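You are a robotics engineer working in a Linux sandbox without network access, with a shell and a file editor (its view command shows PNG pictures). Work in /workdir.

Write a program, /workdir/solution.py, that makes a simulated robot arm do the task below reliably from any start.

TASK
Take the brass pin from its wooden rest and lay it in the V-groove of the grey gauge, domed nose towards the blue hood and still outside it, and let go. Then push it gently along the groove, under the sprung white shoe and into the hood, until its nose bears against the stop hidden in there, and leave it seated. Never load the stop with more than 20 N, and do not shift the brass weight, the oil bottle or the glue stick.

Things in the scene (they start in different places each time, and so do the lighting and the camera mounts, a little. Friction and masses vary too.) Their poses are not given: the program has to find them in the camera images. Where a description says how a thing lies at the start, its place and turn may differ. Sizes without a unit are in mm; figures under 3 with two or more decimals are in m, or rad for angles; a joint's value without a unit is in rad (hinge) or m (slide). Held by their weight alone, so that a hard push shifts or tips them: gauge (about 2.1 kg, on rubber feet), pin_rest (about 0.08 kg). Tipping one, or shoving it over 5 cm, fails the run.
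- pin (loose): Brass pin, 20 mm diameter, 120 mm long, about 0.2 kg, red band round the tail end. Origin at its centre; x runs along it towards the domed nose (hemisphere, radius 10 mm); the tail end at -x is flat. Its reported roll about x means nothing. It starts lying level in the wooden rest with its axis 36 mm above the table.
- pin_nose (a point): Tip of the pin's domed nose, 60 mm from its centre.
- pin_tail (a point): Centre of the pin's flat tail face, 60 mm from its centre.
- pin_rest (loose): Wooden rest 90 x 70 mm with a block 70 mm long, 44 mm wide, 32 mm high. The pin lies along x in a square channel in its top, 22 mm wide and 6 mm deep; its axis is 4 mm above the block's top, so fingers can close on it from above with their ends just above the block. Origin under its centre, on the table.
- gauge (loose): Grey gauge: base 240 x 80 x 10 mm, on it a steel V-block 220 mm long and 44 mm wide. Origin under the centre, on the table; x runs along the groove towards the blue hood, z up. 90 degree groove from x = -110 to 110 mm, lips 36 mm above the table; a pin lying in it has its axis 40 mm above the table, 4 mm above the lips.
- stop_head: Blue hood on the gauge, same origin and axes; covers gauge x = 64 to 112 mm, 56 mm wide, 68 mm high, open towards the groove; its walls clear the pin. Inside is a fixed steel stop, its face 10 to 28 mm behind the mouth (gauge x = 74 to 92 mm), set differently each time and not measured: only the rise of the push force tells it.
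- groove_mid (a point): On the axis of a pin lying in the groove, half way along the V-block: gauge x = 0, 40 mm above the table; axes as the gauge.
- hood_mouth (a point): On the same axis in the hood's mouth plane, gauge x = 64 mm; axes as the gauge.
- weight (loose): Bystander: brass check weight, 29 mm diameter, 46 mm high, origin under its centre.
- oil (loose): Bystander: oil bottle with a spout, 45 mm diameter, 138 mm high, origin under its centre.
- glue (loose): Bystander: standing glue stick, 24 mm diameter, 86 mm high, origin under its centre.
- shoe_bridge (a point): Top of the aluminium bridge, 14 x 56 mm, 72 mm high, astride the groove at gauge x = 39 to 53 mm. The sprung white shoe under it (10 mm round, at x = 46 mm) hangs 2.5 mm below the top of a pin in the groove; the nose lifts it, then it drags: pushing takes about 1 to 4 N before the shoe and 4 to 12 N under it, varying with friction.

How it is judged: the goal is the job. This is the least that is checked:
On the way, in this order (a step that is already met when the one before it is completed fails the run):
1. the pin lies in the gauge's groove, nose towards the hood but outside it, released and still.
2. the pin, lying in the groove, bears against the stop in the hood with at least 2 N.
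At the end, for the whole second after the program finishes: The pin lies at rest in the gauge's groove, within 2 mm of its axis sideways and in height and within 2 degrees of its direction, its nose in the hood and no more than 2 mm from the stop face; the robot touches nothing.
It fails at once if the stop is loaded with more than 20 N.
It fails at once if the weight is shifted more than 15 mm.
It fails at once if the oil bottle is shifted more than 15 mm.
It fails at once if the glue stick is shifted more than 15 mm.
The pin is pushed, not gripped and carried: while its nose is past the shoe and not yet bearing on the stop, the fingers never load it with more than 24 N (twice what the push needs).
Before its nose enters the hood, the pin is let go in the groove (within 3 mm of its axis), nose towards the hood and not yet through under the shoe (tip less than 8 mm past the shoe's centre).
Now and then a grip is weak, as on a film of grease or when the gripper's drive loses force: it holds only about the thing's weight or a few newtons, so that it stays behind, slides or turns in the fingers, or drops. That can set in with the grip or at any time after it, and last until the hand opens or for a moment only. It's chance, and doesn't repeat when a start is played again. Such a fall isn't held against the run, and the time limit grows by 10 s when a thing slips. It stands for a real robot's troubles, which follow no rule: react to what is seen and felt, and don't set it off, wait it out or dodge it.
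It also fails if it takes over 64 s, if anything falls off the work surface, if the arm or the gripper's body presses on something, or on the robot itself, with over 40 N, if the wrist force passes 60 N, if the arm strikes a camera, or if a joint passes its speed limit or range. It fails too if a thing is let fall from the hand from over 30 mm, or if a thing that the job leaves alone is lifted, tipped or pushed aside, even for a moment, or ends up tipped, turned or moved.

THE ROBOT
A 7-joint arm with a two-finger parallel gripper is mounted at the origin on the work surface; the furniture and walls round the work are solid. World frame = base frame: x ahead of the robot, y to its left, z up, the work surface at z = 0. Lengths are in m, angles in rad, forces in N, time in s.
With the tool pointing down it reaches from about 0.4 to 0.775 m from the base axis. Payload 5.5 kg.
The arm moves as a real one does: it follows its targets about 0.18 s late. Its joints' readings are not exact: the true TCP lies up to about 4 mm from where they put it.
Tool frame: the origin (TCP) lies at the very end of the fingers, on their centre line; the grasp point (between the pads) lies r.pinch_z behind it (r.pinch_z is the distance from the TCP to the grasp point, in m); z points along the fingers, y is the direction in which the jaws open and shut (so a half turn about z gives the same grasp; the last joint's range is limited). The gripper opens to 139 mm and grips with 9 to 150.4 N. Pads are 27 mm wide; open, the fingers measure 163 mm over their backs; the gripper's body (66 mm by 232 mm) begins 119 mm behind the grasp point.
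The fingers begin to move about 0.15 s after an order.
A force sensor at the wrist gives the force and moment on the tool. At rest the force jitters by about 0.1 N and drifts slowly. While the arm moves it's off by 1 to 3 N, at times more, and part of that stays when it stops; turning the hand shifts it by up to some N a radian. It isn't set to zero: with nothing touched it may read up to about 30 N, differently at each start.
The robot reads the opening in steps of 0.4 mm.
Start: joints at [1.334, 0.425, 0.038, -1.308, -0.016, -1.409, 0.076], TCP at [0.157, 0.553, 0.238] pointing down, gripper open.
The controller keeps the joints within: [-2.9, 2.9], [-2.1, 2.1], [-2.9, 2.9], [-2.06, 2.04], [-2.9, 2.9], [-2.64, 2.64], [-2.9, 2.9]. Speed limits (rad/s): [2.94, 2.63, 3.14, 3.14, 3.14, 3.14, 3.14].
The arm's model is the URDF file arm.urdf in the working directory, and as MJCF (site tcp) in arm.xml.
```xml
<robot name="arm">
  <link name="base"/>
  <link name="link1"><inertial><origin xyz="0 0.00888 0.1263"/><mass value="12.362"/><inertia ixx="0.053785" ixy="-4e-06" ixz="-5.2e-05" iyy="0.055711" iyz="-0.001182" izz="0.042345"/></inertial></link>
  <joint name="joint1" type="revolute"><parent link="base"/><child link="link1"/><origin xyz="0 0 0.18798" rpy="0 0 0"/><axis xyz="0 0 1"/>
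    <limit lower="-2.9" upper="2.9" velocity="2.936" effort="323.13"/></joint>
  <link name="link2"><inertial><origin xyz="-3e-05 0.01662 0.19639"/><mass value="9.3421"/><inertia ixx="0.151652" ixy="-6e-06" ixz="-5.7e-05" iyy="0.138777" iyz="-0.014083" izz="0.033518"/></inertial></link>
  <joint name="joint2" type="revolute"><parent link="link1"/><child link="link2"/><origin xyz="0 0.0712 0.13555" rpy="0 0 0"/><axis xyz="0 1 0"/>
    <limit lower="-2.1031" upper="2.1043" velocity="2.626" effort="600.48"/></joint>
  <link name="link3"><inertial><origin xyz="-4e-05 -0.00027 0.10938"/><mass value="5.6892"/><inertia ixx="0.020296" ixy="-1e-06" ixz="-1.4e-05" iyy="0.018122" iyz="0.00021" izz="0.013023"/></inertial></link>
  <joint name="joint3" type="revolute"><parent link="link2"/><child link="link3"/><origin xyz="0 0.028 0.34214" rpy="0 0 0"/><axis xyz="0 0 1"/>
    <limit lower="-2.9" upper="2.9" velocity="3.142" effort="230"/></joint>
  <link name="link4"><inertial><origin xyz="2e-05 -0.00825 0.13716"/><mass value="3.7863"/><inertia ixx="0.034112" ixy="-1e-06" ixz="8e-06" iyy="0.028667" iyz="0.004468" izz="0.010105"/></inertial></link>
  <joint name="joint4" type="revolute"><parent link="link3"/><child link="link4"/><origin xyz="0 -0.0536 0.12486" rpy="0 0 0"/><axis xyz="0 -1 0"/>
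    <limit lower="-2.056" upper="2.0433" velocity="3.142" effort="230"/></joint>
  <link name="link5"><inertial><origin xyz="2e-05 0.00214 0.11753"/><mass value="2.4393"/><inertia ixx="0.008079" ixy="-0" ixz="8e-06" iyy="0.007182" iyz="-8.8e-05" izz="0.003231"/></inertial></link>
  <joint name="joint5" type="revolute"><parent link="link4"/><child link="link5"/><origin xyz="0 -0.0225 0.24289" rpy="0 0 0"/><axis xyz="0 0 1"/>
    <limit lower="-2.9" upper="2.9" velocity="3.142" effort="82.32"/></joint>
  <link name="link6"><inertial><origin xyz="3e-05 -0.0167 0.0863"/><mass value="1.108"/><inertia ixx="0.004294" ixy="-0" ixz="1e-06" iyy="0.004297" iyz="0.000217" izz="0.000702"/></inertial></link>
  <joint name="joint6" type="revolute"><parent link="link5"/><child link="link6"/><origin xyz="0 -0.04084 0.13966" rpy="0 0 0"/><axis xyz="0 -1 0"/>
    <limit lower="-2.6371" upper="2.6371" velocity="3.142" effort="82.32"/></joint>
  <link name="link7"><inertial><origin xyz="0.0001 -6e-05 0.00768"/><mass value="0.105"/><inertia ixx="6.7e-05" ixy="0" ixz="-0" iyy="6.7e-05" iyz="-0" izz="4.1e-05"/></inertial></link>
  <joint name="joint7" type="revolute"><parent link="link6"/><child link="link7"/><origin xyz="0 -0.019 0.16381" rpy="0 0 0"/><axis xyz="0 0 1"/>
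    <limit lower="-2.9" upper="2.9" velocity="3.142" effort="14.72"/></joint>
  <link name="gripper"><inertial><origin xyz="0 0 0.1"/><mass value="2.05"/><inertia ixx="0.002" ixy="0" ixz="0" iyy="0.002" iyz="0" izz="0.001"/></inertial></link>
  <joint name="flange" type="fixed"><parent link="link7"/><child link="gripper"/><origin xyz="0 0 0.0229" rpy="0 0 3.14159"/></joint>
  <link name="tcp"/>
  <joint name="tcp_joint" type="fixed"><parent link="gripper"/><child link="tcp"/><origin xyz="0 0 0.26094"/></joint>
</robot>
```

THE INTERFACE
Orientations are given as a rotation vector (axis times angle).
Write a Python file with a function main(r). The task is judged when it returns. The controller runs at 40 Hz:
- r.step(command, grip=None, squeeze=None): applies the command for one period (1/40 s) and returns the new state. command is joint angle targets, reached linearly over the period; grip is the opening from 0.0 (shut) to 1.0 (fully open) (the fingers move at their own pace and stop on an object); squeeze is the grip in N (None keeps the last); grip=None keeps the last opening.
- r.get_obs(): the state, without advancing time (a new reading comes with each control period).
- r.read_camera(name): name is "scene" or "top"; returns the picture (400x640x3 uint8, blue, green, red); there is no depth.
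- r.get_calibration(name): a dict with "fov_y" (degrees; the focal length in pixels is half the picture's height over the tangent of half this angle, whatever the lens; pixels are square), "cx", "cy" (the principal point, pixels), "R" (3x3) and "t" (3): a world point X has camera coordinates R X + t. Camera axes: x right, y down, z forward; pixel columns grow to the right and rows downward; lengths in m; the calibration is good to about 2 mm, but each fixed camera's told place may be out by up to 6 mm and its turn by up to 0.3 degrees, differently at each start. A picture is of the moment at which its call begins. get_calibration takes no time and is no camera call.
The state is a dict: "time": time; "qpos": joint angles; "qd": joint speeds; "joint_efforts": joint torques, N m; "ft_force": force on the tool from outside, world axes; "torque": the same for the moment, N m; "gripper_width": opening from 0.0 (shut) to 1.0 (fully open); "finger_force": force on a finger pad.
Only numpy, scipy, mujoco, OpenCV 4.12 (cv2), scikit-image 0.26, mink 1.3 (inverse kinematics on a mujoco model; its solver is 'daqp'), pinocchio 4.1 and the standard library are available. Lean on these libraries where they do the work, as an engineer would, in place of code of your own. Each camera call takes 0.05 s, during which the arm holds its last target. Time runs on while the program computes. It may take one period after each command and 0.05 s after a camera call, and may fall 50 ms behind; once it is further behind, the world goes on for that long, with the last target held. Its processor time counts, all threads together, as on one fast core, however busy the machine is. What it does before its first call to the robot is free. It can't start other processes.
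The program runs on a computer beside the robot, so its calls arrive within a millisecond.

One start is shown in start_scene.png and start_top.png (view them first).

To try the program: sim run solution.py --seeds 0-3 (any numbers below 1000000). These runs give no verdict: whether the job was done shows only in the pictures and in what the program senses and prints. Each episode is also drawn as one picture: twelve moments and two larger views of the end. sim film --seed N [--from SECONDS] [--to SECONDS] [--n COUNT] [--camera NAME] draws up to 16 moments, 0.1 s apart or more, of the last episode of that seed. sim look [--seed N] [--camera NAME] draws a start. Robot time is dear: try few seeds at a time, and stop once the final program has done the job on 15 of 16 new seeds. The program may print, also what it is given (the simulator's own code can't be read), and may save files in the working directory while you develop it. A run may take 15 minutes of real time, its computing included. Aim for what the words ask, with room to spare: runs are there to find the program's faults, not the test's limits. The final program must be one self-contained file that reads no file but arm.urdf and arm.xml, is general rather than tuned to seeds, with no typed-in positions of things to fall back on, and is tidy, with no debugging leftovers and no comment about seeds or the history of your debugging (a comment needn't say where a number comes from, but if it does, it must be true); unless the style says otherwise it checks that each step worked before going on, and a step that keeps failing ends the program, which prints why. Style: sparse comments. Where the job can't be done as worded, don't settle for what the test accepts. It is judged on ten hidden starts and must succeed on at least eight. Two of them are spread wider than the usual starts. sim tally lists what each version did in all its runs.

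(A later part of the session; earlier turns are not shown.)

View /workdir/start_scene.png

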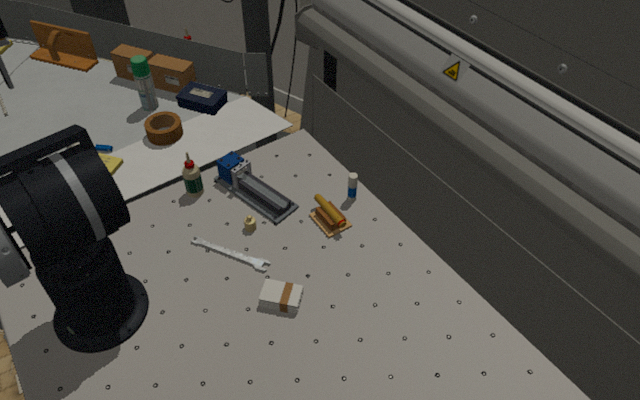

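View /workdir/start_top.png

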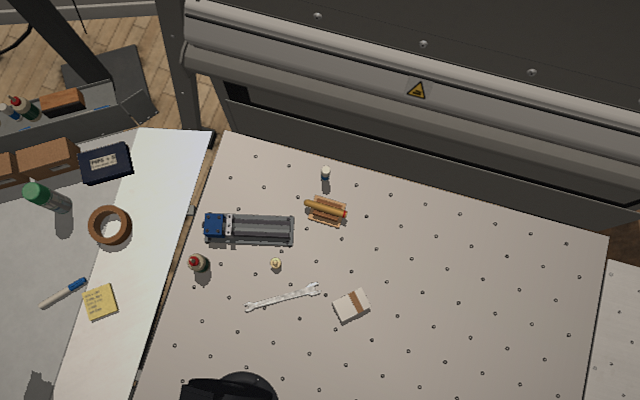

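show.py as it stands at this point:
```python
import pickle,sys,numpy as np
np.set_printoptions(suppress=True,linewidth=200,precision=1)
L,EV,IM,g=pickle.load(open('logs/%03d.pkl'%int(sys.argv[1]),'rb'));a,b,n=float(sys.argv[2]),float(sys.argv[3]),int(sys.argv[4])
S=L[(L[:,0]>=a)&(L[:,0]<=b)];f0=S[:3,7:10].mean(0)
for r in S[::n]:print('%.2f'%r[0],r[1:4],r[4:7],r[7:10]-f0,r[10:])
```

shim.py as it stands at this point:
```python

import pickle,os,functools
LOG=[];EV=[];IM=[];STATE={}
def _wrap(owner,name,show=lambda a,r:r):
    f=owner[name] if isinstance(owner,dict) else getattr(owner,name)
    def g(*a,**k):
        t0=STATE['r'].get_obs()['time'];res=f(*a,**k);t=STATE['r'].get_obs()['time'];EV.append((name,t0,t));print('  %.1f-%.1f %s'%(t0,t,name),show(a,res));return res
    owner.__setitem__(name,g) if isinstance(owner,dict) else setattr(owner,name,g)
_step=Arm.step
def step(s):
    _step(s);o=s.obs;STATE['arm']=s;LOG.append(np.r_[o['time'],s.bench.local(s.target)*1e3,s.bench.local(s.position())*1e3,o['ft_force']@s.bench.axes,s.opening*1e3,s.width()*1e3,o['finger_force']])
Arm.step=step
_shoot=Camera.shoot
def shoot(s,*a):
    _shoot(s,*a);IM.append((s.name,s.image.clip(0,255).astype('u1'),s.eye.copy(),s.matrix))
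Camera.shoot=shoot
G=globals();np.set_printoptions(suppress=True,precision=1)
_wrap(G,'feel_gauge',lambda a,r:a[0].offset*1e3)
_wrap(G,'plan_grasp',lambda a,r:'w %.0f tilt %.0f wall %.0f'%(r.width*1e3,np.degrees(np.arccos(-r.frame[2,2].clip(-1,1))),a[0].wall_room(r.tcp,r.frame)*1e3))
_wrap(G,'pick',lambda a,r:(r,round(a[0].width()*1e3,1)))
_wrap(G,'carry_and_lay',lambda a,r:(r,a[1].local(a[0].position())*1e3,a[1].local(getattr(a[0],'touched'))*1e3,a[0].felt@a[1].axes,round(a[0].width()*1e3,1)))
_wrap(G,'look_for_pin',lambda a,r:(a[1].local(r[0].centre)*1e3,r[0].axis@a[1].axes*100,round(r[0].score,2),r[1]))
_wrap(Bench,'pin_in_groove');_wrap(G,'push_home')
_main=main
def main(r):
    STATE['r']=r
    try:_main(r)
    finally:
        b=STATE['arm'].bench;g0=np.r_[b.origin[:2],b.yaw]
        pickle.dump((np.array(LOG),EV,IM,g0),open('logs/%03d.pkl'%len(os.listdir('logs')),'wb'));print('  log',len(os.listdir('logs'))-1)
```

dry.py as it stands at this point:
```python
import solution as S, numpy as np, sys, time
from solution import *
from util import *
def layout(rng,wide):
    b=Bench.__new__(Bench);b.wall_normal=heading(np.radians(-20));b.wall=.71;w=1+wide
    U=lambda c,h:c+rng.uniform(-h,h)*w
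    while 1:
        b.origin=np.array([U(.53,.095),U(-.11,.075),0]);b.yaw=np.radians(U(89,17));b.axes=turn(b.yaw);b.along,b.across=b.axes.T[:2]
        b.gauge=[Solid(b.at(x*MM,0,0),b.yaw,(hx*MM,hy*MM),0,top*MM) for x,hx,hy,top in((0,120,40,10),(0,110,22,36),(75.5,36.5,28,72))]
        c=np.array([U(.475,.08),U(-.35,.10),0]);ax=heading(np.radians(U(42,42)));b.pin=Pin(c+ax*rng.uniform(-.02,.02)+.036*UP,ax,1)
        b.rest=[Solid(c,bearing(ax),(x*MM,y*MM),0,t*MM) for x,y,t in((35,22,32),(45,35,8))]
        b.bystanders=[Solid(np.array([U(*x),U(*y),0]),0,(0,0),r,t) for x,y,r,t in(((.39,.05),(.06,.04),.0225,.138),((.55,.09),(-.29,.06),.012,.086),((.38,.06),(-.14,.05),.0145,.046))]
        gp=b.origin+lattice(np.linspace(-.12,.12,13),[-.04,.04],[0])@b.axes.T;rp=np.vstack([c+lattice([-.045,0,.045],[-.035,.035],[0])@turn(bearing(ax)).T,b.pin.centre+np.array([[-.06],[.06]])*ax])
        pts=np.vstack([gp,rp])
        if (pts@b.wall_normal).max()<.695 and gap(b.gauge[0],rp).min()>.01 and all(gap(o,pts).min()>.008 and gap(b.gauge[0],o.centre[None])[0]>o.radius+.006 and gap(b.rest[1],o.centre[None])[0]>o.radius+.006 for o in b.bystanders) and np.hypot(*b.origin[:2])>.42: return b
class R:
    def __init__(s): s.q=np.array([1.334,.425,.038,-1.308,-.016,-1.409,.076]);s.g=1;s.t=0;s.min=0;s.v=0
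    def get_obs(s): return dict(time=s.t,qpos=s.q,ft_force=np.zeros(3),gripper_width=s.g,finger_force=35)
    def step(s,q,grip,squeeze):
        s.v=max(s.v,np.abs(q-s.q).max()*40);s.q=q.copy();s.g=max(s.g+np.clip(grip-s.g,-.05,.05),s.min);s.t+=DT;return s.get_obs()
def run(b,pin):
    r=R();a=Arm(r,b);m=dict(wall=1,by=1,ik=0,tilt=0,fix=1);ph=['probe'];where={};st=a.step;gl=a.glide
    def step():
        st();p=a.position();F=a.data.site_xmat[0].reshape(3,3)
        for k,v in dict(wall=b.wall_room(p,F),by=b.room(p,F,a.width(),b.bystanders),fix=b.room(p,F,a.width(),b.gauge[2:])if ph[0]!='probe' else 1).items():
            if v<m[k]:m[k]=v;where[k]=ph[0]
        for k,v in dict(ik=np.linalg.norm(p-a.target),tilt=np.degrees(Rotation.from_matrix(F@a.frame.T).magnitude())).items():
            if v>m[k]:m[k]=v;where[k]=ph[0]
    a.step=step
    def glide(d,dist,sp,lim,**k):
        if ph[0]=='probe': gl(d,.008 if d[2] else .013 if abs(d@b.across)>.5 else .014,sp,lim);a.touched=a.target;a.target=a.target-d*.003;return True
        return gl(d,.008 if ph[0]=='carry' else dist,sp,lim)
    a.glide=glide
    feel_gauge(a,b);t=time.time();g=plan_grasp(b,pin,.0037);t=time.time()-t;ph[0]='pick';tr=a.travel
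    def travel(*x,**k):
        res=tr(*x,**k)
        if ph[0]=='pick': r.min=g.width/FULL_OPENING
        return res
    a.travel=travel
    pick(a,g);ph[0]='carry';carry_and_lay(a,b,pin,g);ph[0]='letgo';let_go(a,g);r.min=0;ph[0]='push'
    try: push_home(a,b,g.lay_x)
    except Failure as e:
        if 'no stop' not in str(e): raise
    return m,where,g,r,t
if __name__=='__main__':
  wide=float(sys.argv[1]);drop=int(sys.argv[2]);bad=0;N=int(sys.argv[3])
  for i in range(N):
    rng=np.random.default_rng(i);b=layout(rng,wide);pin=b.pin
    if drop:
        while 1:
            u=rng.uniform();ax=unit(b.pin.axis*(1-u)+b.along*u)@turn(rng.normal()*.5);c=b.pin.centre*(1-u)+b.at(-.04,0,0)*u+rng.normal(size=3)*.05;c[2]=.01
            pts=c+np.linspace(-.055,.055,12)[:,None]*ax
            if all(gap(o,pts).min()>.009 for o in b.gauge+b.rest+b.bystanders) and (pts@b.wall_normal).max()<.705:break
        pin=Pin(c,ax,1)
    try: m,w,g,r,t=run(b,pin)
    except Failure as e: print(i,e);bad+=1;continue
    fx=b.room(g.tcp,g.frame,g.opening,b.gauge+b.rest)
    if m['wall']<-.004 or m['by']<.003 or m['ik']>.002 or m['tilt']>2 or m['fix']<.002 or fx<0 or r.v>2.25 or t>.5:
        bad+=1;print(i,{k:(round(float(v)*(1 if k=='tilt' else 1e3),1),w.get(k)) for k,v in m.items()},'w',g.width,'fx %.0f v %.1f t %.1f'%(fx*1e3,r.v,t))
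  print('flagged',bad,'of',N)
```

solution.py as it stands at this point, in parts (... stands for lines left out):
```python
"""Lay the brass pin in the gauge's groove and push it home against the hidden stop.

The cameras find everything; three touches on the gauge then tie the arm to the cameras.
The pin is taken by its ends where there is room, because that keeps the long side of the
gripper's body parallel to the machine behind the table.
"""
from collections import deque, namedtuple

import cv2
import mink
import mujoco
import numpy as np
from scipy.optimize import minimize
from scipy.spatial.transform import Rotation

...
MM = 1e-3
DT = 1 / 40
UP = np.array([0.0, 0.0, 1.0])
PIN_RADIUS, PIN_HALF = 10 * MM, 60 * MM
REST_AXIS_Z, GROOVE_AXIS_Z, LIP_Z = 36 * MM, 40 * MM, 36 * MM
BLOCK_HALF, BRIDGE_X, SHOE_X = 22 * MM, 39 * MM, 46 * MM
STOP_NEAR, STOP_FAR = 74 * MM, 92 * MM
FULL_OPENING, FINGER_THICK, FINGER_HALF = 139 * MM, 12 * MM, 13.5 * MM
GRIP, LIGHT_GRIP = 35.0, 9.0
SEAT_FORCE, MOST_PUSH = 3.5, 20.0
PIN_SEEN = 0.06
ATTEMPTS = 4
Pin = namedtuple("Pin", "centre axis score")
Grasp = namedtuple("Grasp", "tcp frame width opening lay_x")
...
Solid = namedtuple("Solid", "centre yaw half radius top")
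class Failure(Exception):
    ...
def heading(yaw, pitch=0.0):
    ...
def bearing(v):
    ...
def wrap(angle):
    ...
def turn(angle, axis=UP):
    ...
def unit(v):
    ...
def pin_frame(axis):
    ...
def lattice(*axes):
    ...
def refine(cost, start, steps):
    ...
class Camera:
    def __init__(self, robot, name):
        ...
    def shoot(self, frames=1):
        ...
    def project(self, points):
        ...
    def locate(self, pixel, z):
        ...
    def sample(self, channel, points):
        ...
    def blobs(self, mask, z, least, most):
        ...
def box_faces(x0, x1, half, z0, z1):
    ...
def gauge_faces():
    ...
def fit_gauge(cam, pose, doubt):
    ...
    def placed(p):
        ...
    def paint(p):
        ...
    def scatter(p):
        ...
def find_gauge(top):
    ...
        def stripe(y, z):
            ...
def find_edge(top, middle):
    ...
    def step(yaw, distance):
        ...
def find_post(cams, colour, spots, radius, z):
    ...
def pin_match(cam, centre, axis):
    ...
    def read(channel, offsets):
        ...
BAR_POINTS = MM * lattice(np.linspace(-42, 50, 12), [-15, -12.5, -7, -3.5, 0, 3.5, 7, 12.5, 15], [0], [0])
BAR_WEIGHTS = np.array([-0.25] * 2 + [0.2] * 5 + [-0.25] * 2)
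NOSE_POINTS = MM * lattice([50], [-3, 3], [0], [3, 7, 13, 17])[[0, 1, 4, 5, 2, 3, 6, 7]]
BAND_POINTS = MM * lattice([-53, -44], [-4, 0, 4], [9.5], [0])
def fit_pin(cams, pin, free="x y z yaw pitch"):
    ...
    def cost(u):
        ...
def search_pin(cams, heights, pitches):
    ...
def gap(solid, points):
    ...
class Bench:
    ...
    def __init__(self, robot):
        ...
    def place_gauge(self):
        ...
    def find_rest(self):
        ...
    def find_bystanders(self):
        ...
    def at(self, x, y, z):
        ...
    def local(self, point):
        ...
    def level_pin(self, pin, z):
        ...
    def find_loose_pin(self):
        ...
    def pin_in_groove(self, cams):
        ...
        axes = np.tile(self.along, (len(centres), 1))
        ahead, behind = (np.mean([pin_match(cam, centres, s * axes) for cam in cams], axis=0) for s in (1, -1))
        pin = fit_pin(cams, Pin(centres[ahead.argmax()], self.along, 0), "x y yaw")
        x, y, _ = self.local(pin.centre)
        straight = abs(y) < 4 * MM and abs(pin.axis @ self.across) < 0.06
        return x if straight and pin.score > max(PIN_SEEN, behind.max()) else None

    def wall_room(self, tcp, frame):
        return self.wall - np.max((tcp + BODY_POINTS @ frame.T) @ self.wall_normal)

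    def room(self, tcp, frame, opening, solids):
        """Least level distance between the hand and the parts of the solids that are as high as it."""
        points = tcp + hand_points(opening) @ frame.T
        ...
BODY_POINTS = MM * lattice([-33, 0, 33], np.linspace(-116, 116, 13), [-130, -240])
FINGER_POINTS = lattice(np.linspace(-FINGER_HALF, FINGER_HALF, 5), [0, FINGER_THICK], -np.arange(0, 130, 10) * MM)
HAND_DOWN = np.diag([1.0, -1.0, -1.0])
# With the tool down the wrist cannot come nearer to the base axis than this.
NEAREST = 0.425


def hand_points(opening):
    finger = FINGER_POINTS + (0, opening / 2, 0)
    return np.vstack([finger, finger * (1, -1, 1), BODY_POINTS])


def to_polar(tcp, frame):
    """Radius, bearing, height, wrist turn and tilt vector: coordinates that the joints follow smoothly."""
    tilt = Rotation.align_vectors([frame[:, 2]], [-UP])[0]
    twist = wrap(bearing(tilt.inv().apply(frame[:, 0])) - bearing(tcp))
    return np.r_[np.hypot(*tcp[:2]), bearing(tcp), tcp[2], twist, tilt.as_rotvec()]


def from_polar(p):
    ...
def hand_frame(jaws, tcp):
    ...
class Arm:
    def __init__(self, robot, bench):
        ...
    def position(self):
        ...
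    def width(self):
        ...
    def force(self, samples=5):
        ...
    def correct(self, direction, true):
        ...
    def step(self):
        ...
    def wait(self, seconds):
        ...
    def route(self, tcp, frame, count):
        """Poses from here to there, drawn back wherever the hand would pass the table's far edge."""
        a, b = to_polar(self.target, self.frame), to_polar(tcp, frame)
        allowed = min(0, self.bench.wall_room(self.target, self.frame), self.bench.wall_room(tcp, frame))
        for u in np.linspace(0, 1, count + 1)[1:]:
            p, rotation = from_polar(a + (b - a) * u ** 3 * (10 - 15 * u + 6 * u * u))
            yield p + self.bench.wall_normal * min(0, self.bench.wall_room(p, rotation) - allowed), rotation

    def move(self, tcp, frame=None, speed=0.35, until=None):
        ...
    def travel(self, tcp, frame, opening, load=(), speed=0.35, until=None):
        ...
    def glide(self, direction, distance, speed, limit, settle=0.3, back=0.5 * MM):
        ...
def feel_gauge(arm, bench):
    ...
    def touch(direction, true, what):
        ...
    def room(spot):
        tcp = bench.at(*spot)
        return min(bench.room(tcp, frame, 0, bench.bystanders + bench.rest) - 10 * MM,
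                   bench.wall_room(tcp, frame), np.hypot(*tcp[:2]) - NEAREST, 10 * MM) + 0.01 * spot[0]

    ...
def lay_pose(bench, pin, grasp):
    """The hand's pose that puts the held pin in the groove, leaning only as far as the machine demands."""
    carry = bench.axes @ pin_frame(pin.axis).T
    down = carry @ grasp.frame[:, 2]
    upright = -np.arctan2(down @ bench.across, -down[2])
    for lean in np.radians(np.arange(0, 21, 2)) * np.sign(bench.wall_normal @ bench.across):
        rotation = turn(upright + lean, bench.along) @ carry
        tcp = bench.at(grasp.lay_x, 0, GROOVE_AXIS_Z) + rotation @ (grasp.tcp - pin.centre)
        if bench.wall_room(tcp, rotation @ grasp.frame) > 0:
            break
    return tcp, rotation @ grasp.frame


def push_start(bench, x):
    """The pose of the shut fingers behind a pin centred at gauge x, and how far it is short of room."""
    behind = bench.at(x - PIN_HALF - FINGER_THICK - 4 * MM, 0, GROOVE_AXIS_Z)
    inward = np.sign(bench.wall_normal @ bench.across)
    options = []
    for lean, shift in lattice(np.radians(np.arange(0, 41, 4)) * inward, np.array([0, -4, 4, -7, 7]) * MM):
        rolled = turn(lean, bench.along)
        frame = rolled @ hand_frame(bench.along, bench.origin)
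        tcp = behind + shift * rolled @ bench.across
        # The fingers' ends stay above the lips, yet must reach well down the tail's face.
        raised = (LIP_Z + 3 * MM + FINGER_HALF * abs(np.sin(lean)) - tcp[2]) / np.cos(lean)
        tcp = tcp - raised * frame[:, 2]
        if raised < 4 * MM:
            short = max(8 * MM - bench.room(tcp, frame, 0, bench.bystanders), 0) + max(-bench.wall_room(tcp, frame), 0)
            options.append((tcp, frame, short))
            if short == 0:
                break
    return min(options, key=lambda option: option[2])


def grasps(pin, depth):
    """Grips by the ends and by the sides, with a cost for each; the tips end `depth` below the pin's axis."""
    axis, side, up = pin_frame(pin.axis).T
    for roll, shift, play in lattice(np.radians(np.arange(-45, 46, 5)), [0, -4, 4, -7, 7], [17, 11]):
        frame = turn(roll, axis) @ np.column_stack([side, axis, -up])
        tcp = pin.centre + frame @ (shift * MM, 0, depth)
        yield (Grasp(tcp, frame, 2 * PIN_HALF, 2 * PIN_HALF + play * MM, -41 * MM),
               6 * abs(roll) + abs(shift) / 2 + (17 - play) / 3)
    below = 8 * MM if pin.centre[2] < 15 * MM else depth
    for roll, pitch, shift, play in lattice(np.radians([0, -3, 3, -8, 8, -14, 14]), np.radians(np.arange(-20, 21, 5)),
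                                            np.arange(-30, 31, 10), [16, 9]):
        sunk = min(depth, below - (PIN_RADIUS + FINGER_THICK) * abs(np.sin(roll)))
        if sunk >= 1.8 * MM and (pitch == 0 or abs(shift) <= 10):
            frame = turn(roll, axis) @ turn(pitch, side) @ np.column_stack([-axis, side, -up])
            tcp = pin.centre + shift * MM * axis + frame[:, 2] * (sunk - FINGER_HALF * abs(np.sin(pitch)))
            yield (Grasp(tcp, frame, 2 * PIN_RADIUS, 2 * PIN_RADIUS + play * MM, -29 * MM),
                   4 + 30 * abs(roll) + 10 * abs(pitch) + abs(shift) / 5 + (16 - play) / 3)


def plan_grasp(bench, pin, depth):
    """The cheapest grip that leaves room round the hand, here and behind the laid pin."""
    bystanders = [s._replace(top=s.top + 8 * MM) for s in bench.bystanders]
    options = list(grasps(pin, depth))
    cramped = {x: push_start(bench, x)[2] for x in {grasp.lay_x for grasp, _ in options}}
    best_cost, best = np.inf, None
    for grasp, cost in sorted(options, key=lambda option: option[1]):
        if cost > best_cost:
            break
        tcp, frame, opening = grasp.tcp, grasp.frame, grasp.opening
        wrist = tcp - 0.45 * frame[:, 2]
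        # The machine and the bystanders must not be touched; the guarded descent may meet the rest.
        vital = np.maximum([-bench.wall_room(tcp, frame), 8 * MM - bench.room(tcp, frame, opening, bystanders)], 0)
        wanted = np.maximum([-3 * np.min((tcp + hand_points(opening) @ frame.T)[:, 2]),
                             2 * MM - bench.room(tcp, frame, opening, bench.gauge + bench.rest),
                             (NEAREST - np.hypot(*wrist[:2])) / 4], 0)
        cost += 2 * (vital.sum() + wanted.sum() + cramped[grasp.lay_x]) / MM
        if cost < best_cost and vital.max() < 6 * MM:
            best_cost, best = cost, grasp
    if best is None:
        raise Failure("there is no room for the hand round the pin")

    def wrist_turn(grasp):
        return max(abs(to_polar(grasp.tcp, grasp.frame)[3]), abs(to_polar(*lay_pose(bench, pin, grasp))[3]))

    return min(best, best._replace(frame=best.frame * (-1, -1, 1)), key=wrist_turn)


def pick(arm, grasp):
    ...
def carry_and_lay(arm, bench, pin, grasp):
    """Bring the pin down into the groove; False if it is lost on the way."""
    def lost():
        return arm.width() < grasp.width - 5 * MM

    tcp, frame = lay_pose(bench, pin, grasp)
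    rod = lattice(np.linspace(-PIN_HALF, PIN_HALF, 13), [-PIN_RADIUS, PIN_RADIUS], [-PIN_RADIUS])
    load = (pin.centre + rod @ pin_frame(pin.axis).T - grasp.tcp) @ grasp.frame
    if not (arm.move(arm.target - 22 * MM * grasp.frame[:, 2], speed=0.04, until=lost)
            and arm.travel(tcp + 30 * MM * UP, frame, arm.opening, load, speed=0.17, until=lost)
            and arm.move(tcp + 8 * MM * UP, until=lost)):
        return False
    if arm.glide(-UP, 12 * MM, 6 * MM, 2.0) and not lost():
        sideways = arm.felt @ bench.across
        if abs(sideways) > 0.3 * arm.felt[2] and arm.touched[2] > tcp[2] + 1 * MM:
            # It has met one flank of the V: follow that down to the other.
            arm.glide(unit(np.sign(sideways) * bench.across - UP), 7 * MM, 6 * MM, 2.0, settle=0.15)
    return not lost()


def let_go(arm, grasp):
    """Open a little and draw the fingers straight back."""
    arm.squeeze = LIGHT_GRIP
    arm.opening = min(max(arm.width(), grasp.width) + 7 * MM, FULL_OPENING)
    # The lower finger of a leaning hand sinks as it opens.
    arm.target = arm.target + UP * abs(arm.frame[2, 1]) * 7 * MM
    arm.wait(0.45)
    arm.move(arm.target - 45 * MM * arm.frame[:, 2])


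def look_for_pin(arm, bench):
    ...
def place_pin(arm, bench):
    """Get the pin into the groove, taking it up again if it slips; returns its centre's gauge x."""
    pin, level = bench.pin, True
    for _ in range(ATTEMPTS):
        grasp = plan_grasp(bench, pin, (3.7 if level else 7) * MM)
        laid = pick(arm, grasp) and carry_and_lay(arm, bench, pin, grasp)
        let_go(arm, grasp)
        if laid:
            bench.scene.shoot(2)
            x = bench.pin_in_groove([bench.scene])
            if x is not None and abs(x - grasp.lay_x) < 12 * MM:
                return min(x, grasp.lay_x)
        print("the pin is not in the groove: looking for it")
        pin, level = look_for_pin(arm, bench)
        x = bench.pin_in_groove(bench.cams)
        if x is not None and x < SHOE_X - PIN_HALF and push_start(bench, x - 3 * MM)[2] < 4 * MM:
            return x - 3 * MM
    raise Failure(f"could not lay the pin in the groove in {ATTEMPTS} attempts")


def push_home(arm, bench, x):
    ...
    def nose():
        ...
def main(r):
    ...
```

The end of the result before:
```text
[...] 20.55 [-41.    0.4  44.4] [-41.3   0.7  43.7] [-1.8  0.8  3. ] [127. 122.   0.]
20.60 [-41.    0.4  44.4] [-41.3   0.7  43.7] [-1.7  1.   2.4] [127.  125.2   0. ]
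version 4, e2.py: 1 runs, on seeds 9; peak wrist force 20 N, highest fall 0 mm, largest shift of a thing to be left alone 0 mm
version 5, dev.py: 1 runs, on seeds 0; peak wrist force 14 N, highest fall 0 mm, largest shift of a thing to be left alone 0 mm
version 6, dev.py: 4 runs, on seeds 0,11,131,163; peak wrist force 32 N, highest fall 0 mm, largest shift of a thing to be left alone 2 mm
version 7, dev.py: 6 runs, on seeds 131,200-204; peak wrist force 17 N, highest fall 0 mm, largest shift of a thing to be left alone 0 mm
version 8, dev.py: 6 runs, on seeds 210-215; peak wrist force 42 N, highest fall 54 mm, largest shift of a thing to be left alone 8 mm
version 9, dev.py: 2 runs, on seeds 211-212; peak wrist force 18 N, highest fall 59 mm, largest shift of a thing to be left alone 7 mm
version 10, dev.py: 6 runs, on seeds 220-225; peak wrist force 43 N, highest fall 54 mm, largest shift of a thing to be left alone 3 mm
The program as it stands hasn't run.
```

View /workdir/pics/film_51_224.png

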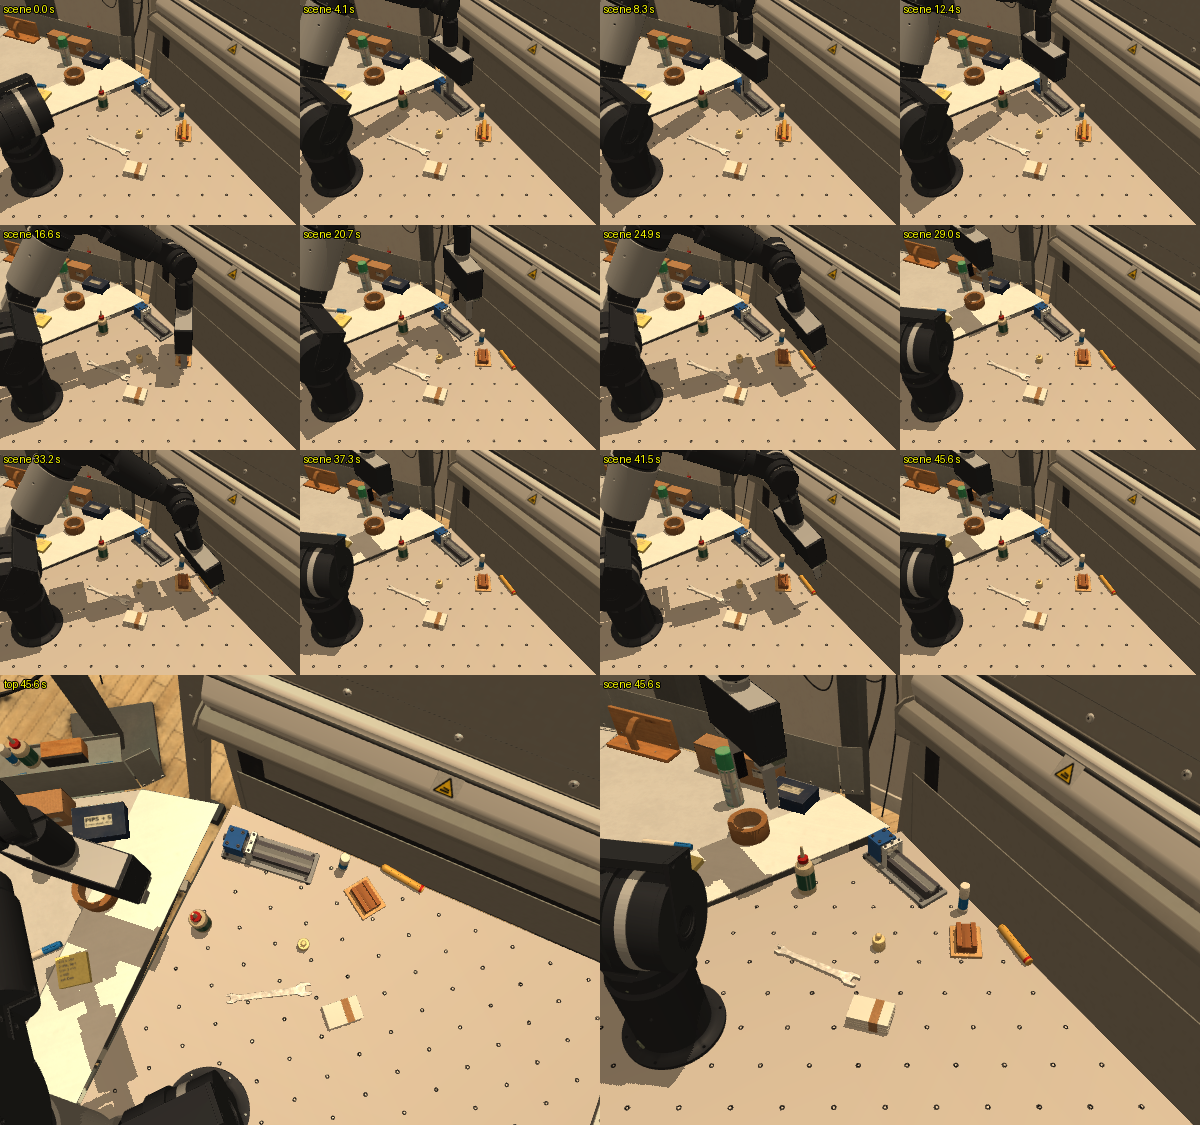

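```bash
cd /workdir; python - <<'E'
s=open('solution.py').read()
def rep(a,b):
    global s
    assert a in s,a
    s=s.replace(a,b)
def between(a,b,new):
    global s
    i=s.index(a);j=s.index(b,i);s=s[:i]+new+s[j:]
between("    def wall_room","    def room",'''    def wall_room(self, tcp, frame, opening):
        """How far the hand stays inside the table's far edge; only the fingers may pass it a little."""
        body, fingers = (np.max((tcp + points @ frame.T) @ self.wall_normal)
                         for points in (BODY_POINTS, finger_points(opening)))
        return self.wall - max(body, fingers - 4 * MM)

''')
between("def hand_points","def to_polar",'''def finger_points(opening):
    finger = FINGER_POINTS + (0, opening / 2, 0)
    return np.vstack([finger, finger * (1, -1, 1)])


def hand_points(opening):
    return np.vstack([finger_points(opening), BODY_POINTS])


''')
between("        a, b = to_polar(self.target","    def move(",'''        room = partial(self.bench.wall_room, opening=self.opening)
        a, b = to_polar(self.target, self.frame), to_polar(tcp, frame)
        allowed = min(0, room(self.target, self.frame), room(tcp, frame))
        for u in np.linspace(0, 1, count + 1)[1:]:
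            p, rotation = from_polar(a + (b - a) * u ** 3 * (10 - 15 * u + 6 * u * u))
            yield p + self.bench.wall_normal * min(0, room(p, rotation) - allowed), rotation

''')
rep("from collections import deque, namedtuple\n","from collections import deque, namedtuple\nfrom functools import partial\n")
rep("bench.wall_room(tcp, frame), np.hypot","bench.wall_room(tcp, frame, 0), np.hypot")
rep("bench.wall_room(tcp, rotation @ grasp.frame)","bench.wall_room(tcp, rotation @ grasp.frame, grasp.opening)")
rep("short = max(8 * MM - bench.room(tcp, frame, 0, bench.bystanders), 0) + max(-bench.wall_room(tcp, frame), 0)","short = (max(8 * MM - bench.room(tcp, frame, 0, bench.bystanders), 0)\n                     + max(-bench.wall_room(tcp, frame, 0), 0))")
rep("vital = np.maximum([-bench.wall_room(tcp, frame), 8","vital = np.maximum([-bench.wall_room(tcp, frame, opening),\n                            8")
rep("[0, -4, 4, -7, 7], [17, 11]","[0, -4, 4, -7, 7, -10, 10], [17, 11]")
rep("6 * abs(roll) + abs(shift) / 2 +","6 * abs(roll) + shift ** 2 / 10 +")
rep("return arm.width() < grasp.width - 5 * MM","return arm.width() < arm.opening + 2 * MM")
between("    if not (arm.move(arm.target - 22","def let_go",'''    if not (arm.move(arm.target - 22 * MM * grasp.frame[:, 2], speed=0.04, until=lost)
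            and arm.travel(tcp + 18 * MM * UP, frame, arm.opening, load, speed=0.17, until=lost)):
        return False
    if not arm.glide(-UP, 12 * MM, 15 * MM, 8.0) and arm.glide(-UP, 10 * MM, 6 * MM, 2.0, settle=0.1):
        sideways = arm.felt @ bench.across
        if abs(sideways) > 0.3 * arm.felt[2] and arm.touched[2] > tcp[2] + 1 * MM and arm.touched[2] > LIP_Z + 2 * MM:
            # It has met one flank of the V: follow that down to the other.
            arm.glide(unit(np.sign(sideways) * bench.across - UP), 7 * MM, 6 * MM, 2.0, settle=0.25)
    return not lost()


''')
rep("arm.touched[2] > tcp[2] + 1 * MM and arm.touched[2] > LIP_Z + 2 * MM","arm.touched[2] > tcp[2] + 1.5 * MM")
rep("def plan_grasp(bench, pin, depth):","def plan_grasp(bench, pin, depth, missed):")
rep("    options = list(grasps(pin, depth))\n","    options = [(grasp, cost + 10 * missed.count(grasp.width)) for grasp, cost in grasps(pin, depth)]\n")
rep("    pin, level = bench.pin, True\n","    pin, level, missed = bench.pin, True, []\n")
rep('''(3.7 if level else 7) * MM)
        laid = pick(arm, grasp) and carry_and_lay(arm, bench, pin, grasp)
''','''(3.7 if level else 6) * MM, missed)
        held = pick(arm, grasp)
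        missed = [] if held else missed + [grasp.width]
        laid = held and carry_and_lay(arm, bench, pin, grasp)
''')
open('solution.py','w').write(s)
E
sed -i 's/wall_room(r.tcp,r.frame)/wall_room(r.tcp,r.frame,r.opening)/' shim.py; sed -i 's/b.wall_room(p,F)/b.wall_room(p,F,a.width())/; s/plan_grasp(b,pin,.0037)/plan_grasp(b,pin,.0037,[])/; s/return gl(d,.008 if ph\[0\]==.carry. else dist,sp,lim)/return gl(d,.006 if ph[0]=="carry" and lim<5 else dist,sp,lim)/' dry.py
export OMP_NUM_THREADS=1; python dry.py 0.3 0 80 > d0.txt & python dry.py 0.6 0 80 > d1.txt & python dry.py 0 1 80 > d2.txt; wait; cat d0.txt d1.txt d2.txt
(cat solution.py shim.py inj.py; echo "LO,HI=0.8,2.4") > dev.py; sim run dev.py --seeds 224; cat solution.py shim.py > dev.py; sim run dev.py --seeds 163; sim tally | tail -3
```

```text
flagged 0 of 80
69 there is no room for the fingers behind the pin
flagged 1 of 80
24 there is no room for the hand round the pin
flagged 1 of 80
seed 224: ran (53.31 s, 0.96 s of it while the program computed)
  peaks (forces smoothed over 0.04 s; joint_speed as a share of its limit): {'wrist_N': 13.71, 'joint_speed': 0.46}
  printed:
      0.5-11.9 feel_gauge [-6.7  3.2  2.2]
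      11.9-11.9 plan_grasp w 120 tilt 5 wall 4
      11.9-17.2 pick (True, 119.2)
      inject at 1.21
      17.2-19.1 carry_and_lay (False, array([-172.6,   10.3,  107.3]), array([15. , 28.2, 29. ]), array([ 0.3,  0.2, -0.1]), 113.2)
    the pin is not in the groove: looking for it
      19.9-22.6 look_for_pin (array([-334.7,  -46.8,   10. ]), array([ 97.2, -23.3,   0. ]), np.float64(0.23), True)
      22.6-22.6 pin_in_groove None
      22.6-23.0 plan_grasp w 120 tilt 15 wall -6
      23.0-28.5 pick (True, 119.2)
      28.5-35.0 carry_and_lay (True, array([-40.8,   8.3,  36.5]), array([-40.8,   8.3,  36.5]), array([0.3, 3.3, 5.2]), 119.2)
      36.0-36.0 pin_in_groove -0.04063502897812452
    seated: nose at gauge x = 88.8 mm, drag 2.1 N, stop loaded with 4.9 N
      36.0-52.0 push_home None
      log 25
seed 224 drawn, picture: /workdir/pics/film_52_224.png
1 run
seed 163: ran (48.42 s, 0.74 s of it while the program computed)
  peaks (forces smoothed over 0.04 s; joint_speed as a share of its limit): {'wrist_N': 14.83, 'joint_speed': 0.47}
  printed:
      0.5-12.2 feel_gauge [8.3 0.  1.9]
      12.2-12.2 plan_grasp w 120 tilt 0 wall 9
      12.2-17.6 pick (True, 119.2)
      17.6-18.0 carry_and_lay (False, array([-226.6,   32.4,   38.1]), array([ 15. , -27.3,  29. ]), array([ 0.5,  0. , -0. ]), 113.5)
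    the pin is not in the groove: looking for it
      18.9-21.9 look_for_pin (array([-223.9,   25. ,   36. ]), array([ 60.6, -79.6,   0. ]), np.float64(0.17), True)
      21.9-21.9 pin_in_groove None
      21.9-22.0 plan_grasp w 120 tilt 0 wall 6
      22.0-27.3 pick (True, 119.2)
      27.3-32.9 carry_and_lay (True, array([-41. ,  -1.1,  37.7]), array([-41. ,  -1.1,  37.7]), array([0.4, 2.4, 2.5]), 119.2)
      33.9-33.9 pin_in_groove -0.04053594488183674
    seated: nose at gauge x = 79.4 mm, drag 4.4 N, stop loaded with 5.8 N
      33.9-47.1 push_home None
      log 26
seed 163 drawn, picture: /workdir/pics/film_53_163.png
1 run
version 11, dev.py: 1 runs, on seeds 224; peak wrist force 14 N, highest fall 54 mm, largest shift of a thing to be left alone 3 mm
version 12, dev.py: 1 runs, on seeds 163; peak wrist force 15 N, highest fall 0 mm, largest shift of a thing to be left alone 0 mm
The program as it stands hasn't run.
```

```bash
cd /workdir; python show.py 26 16.8 18.2 2; echo; python show.py 25 14 19 4;  sim film --seed 224 --from 17.6 --to 20.2 --n 12 --camera scene
```

```text
16.80 [-226.8   31.5   32.3] [-226.8   31.5   32.3] [-0.1  0.   0.1] [124.  131.3   0. ]
16.85 [-226.8   31.5   32.3] [-226.8   31.5   32.3] [ 0.  -0.1 -0.1] [122.  129.5   0. ]
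16.90 [-226.8   31.5   32.3] [-226.8   31.5   32.3] [ 0.2 -0.   0.1] [120.  127.4   0. ]
16.95 [-226.8   31.5   32.3] [-226.8   31.5   32.3] [ 0.1 -0.1 -0. ] [118.  125.6   0. ]
17.00 [-226.8   31.5   32.3] [-226.8   31.5   32.3] [ 0.2 -0.1  0. ] [116.  123.5   0. ]
17.05 [-226.8   31.5   32.3] [-226.8   31.4   32.3] [ 0.3 -0.1  0.2] [114.  121.3   0.3]
17.10 [-226.8   31.5   32.3] [-226.8   31.5   32.3] [-0.3  0.7  0.5] [112.  119.9   9. ]
17.15 [-226.8   31.5   32.3] [-226.8   31.5   32.2] [ 0.2 -0.   0.8] [112.  119.9   9. ]
17.20 [-226.8   31.5   32.3] [-226.8   31.5   32.2] [ 0.2 -0.   0.8] [112.  119.9   9. ]
17.25 [-226.8   31.5   32.3] [-226.8   31.5   32.2] [ 0.2 -0.1  0.9] [112.  119.9   9. ]
17.30 [-226.8   31.5   32.3] [-226.8   31.5   32.2] [ 0.1 -0.1  0.4] [112.  119.9   9. ]
17.35 [-226.8   31.5   32.3] [-226.8   31.6   32.3] [-0.1  0.6  2.4] [112.  119.2  35. ]
17.40 [-226.8   31.5   32.3] [-226.8   31.6   32.3] [0.3 0.6 2.6] [112.  119.2  35. ]
17.45 [-226.8   31.5   32.3] [-226.8   31.6   32.3] [0.4 0.8 2.6] [112.  119.2  35. ]
17.50 [-226.8   31.5   32.3] [-226.8   31.6   32.3] [0.3 0.6 2.7] [112.  119.2  35. ]
17.55 [-226.8   31.5   32.3] [-226.8   31.6   32.3] [0.4 0.8 2.6] [112.  119.2  35. ]
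17.60 [-226.8   31.5   32.3] [-226.8   31.6   32.3] [0.5 0.6 2.7] [112.  119.2  35. ]
17.65 [-226.8   31.5   32.5] [-226.8   31.6   32.3] [0.4 0.5 2.7] [112.  119.2  35. ]
17.70 [-226.8   31.5   33.4] [-226.8   31.6   32.3] [0.4 0.6 2.6] [112.  119.2  35. ]
17.75 [-226.8   31.5   35.5] [-226.8   31.6   32.3] [0.3 0.5 2.6] [112.  119.2  35. ]
17.80 [-226.8   31.5   38.6] [-226.8   31.6   32.3] [0.5 0.7 2.6] [112.  119.2  35. ]
17.85 [-226.8   31.5   42.3] [-226.6   31.8   32.5] [ 1.  -1.5  2.6] [112.  119.2  34.9]
17.90 [-226.8   31.5   46.2] [-226.5   32.1   34. ] [ 1.2 -0.2 10.7] [112.  118.1  35.4]
17.95 [-226.8   31.5   49.7] [-226.6   32.3   36.6] [ 1.  -0.3 -1.8] [112.  114.6   0. ]
18.00 [-226.8   31.5   51.1] [-226.5   32.5   39.8] [ 0.6 -0.4 -1.2] [127.  112.8   0. ]
18.05 [-226.8   31.5   51.1] [-226.6   32.3   43.5] [ 0.  -0.5  0.8] [127.  112.5   0.5]
18.10 [-226.8   31.5   51.1] [-226.9   31.8   47. ] [ 0.9 -0.8  0.9] [127.  112.1   0. ]
18.15 [-226.8   31.5   51.1] [-227.2   31.4   49.5] [ 0.1 -0.5  0.6] [127.  114.2   0. ]
18.20 [-226.8   31.5   51.1] [-227.3   31.2   50.9] [ 0.1 -0.1  0.6] [127. 122.   0.]

14.00 [-266.8   35.7   55.5] [-266.3   33.7   83.8] [ 0.1 -0.2  0.8] [137.  136.9   0. ]
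14.10 [-266.8   35.7   52.2] [-265.8   35.2   66.3] [ 0.3 -0.4 -1.5] [137.  136.9   0. ]
14.20 [-266.8   35.7   52.2] [-265.4   36.8   54.7] [ 0.3  0.7 -2.3] [137.  136.9   0. ]
14.30 [-266.8   35.7   52.2] [-265.6   36.3   52. ] [ 0.2  0.7 -0.7] [137.  136.9   0. ]
14.40 [-266.8   35.7   52.2] [-265.8   35.4   52.1] [0.2 0.3 0. ] [137.  136.9   0. ]
14.50 [-266.9   35.7   51. ] [-265.9   35.3   52.2] [0.3 0.3 0.2] [137.  136.9   0. ]
14.60 [-267.    35.6   49.7] [-266.3   35.1   52.1] [0.3 0.3 0.2] [137.  136.9   0. ]
14.70 [-267.    35.5   48.4] [-266.7   34.8   51.8] [0.3 0.3 0.2] [137.  136.9   0. ]
14.80 [-267.1   35.4   47.1] [-266.9   34.8   50.7] [0.2 0.2 0.1] [137.  136.9   0. ]
14.90 [-267.2   35.3   45.8] [-267.    35.    48.7] [0.5 0.1 0. ] [137.  136.9   0. ]
15.00 [-267.3   35.3   44.5] [-267.    35.2   46.9] [ 0.5  0.1 -0.2] [137.  136.9   0. ]
15.10 [-267.4   35.2   43.2] [-267.2   35.3   45.4] [0.2 0.2 0.1] [137.  136.9   0. ]
15.20 [-267.4   35.1   42. ] [-267.3   35.2   44.1] [ 0.4  0.  -0.1] [137.  136.9   0. ]
15.30 [-267.5   35.    40.7] [-267.4   35.1   42.9] [ 0.4  0.4 -0.1] [137.  136.9   0. ]
15.40 [-267.6   34.9   39.4] [-267.5   35.1   41.6] [ 0.2  0.4 -0.1] [137.  136.9   0. ]
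15.50 [-267.7   34.9   38.1] [-267.5   35.    40.3] [0.5 0.2 0. ] [137.  136.9   0. ]
15.60 [-267.7   34.8   36.8] [-267.6   34.9   39. ] [ 0.2  0.1 -0.2] [137.  136.9   0. ]
15.70 [-267.8   34.7   35.5] [-267.7   34.8   37.7] [0.1 0.6 0. ] [137.  136.9   0. ]
15.80 [-267.9   34.6   34.2] [-267.8   34.8   36.4] [ 0.3  0.4 -0.3] [137.  136.9   0. ]
15.90 [-268.    34.5   33. ] [-267.9   34.7   35.1] [ 0.1  0.5 -0. ] [137.  136.9   0. ]
16.00 [-268.    34.5   32.3] [-267.9   34.6   33.8] [ 0.4  0.5 -0.2] [137.  136.9   0. ]
16.10 [-268.    34.5   32.3] [-268.    34.6   32.7] [ 0.2  0.5 -0.2] [137.  136.9   0. ]
16.20 [-268.    34.5   32.3] [-268.    34.6   32.3] [ 0.3  0.5 -0.1] [134.  136.9   0. ]
16.30 [-268.    34.5   32.3] [-268.    34.6   32.3] [ 0.2  0.3 -0. ] [130.  136.6   0. ]
16.40 [-268.    34.5   32.3] [-268.    34.5   32.3] [ 0.3  0.4 -0. ] [126.  133.4   0. ]
16.50 [-268.    34.5   32.3] [-268.    34.5   32.3] [ 0.1  0.6 -0.2] [122.  129.5   0. ]
16.60 [-268.    34.5   32.3] [-268.    34.5   32.3] [ 0.3  0.4 -0.1] [118.  125.6   0. ]
16.70 [-268.    34.5   32.3] [-268.1   34.5   32.3] [-0.4  0.5 -0. ] [114.  121.3   0.4]
16.80 [-268.    34.5   32.3] [-268.1   34.6   32.3] [0.1 0.6 0.3] [112.  119.9   9. ]
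16.90 [-268.    34.5   32.3] [-268.1   34.6   32.3] [0.1 0.7 0.5] [112.  119.9   9. ]
17.00 [-268.    34.5   32.3] [-268.1   34.6   32.3] [-0.2  0.9  1.2] [112.  119.2  35. ]
17.10 [-268.    34.5   32.3] [-268.1   34.6   32.3] [-0.1  1.   1.2] [112.  119.2  35. ]
17.20 [-268.    34.5   32.3] [-268.1   34.6   32.3] [-0.2  1.2  1.2] [112.  119.2  35. ]
17.30 [-268.    34.5   32.5] [-268.1   34.6   32.3] [-0.2  1.1  1.1] [112.  119.2  35. ]
17.40 [-267.8   34.7   35.5] [-268.1   34.6   32.3] [-0.1  1.1  1.1] [112.  119.2  35. ]
17.50 [-267.4   35.1   42.3] [-268.    35.    32.5] [ 0.5 -0.6 -3.3] [112.  119.2  35. ]
17.60 [-267.    35.6   49.6] [-267.7   36.8   35.8] [ 0.4  0.5 -3.9] [112.  119.2  35. ]
17.70 [-266.7   35.8   53.7] [-267.8   36.3   43.6] [ 0.3  0.2 -3. ] [112.  119.2  35. ]
17.80 [-266.7   35.9   54.3] [-268.    35.4   51.2] [-0.1  0.3 -1.9] [112.  119.2  35. ]
17.90 [-266.7   35.9   59.7] [-267.6   35.2   54.6] [ 0.1 -0.  -2.2] [112.  119.2  35. ]
18.00 [-266.7   35.9   75.8] [-266.9   36.5   56.2] [ 0.5 -0.1 -4.3] [112.  119.2  35. ]
18.10 [-266.7   35.9   94.8] [-266.4   37.7   64.4] [ 0.2  0.4 -5.4] [112.  119.2  35. ]
18.20 [-266.7   35.9  105.9] [-266.7   36.7   81.4] [ 0.7  0.  -2.9] [112.  119.2  35. ]
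18.30 [-266.7   35.9  107.3] [-267.2   34.9   98.3] [ 0.3 -0.3 -0.4] [112.  119.2  35. ]
18.40 [-265.1   35.3  107.3] [-267.2   34.4  106.6] [ 0.6  0.3 -0.9] [112.  119.2  35. ]
18.50 [-258.6   33.   107.3] [-266.3   35.3  107.6] [-0.2  0.8 -2.4] [112.  119.2  35. ]
18.60 [-245.2   28.7  107.3] [-262.8   34.7  107.5] [-0.7  0.3 -2.8] [112.  119.2  35. ]
18.70 [-224.7   22.6  107.3] [-253.9   31.5  107.6] [-1.2  1.2 -0.4] [112.  122.7   0. ]
18.80 [-198.1   15.8  107.3] [-238.    26.3  107.6] [-0.8  0.6 -0.7] [112.  123.8   0. ]
18.90 [-167.5    9.5  107.3] [-215.6   20.   107.5] [-0.6 -0.3  0.3] [112.  123.8   0. ]
19.00 [-135.5    4.7  107.3] [-187.8   13.4  107.4] [-0.6  0.4 -1.4] [112.  115.7   0. ]
picture: /workdir/pics/part_2_224.png
```

```bash
cd /workdir; cat solution.py - > e3.py <<'E'

def main(r):
    b=Bench(r);a=Arm(r,b);feel_gauge(a,b);g=plan_grasp(b,b.pin,0.0,[]);print(a.offset)
    a.travel(g.tcp+.02*UP,g.frame,g.opening);a.glide(-UP,.029,.015,3)
    for d in (9,7,6,5,4,3,2,1,0,-1):
        a.opening=.126;a.squeeze=9;a.wait(.35);a.move(g.tcp-d*MM*UP);a.wait(.4);f=a.force();a.opening=.112;a.wait(.4);w=a.width();f1=a.force()-f;a.squeeze=35;a.wait(.4)
        print(d,'z %.1f'%(a.position()[2]*1e3),'w %.1f %.1f'%(w*1e3,a.width()*1e3),'Fz %.1f %.1f'%(f1[2],(a.force()-f)[2]))
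    a.opening=.13;a.wait(.4)
E
sim run e3.py --seeds 3
```

View /workdir/pics/part_2_224.png

```text
seed 3: ran (35.82 s, 0.34 s of it while the program computed)
  peaks (forces smoothed over 0.04 s; joint_speed as a share of its limit): {'wrist_N': 16.17, 'joint_speed': 0.48}
  printed:
    [ 0.00118793 -0.00253809  0.00176863]
    9 z 26.9 w 119.9 119.2 Fz -0.0 -0.2
    7 z 28.9 w 119.9 119.2 Fz -0.9 -2.0
    6 z 30.1 w 119.9 119.2 Fz -0.0 -0.3
    5 z 31.0 w 119.9 119.2 Fz -0.2 -0.9
    4 z 32.1 w 119.9 119.2 Fz 0.4 0.9
    3 z 33.0 w 119.6 119.2 Fz -0.1 -0.0
    2 z 34.1 w 119.6 118.8 Fz 0.6 1.5
    1 z 35.0 w 119.6 118.8 Fz -0.1 -0.6
    0 z 36.2 w 118.8 118.8 Fz 0.2 3.0
    -1 z 36.9 w 118.8 117.8 Fz -1.3 -2.1
seed 3 drawn, picture: /workdir/pics/film_54_3.png
1 run
```

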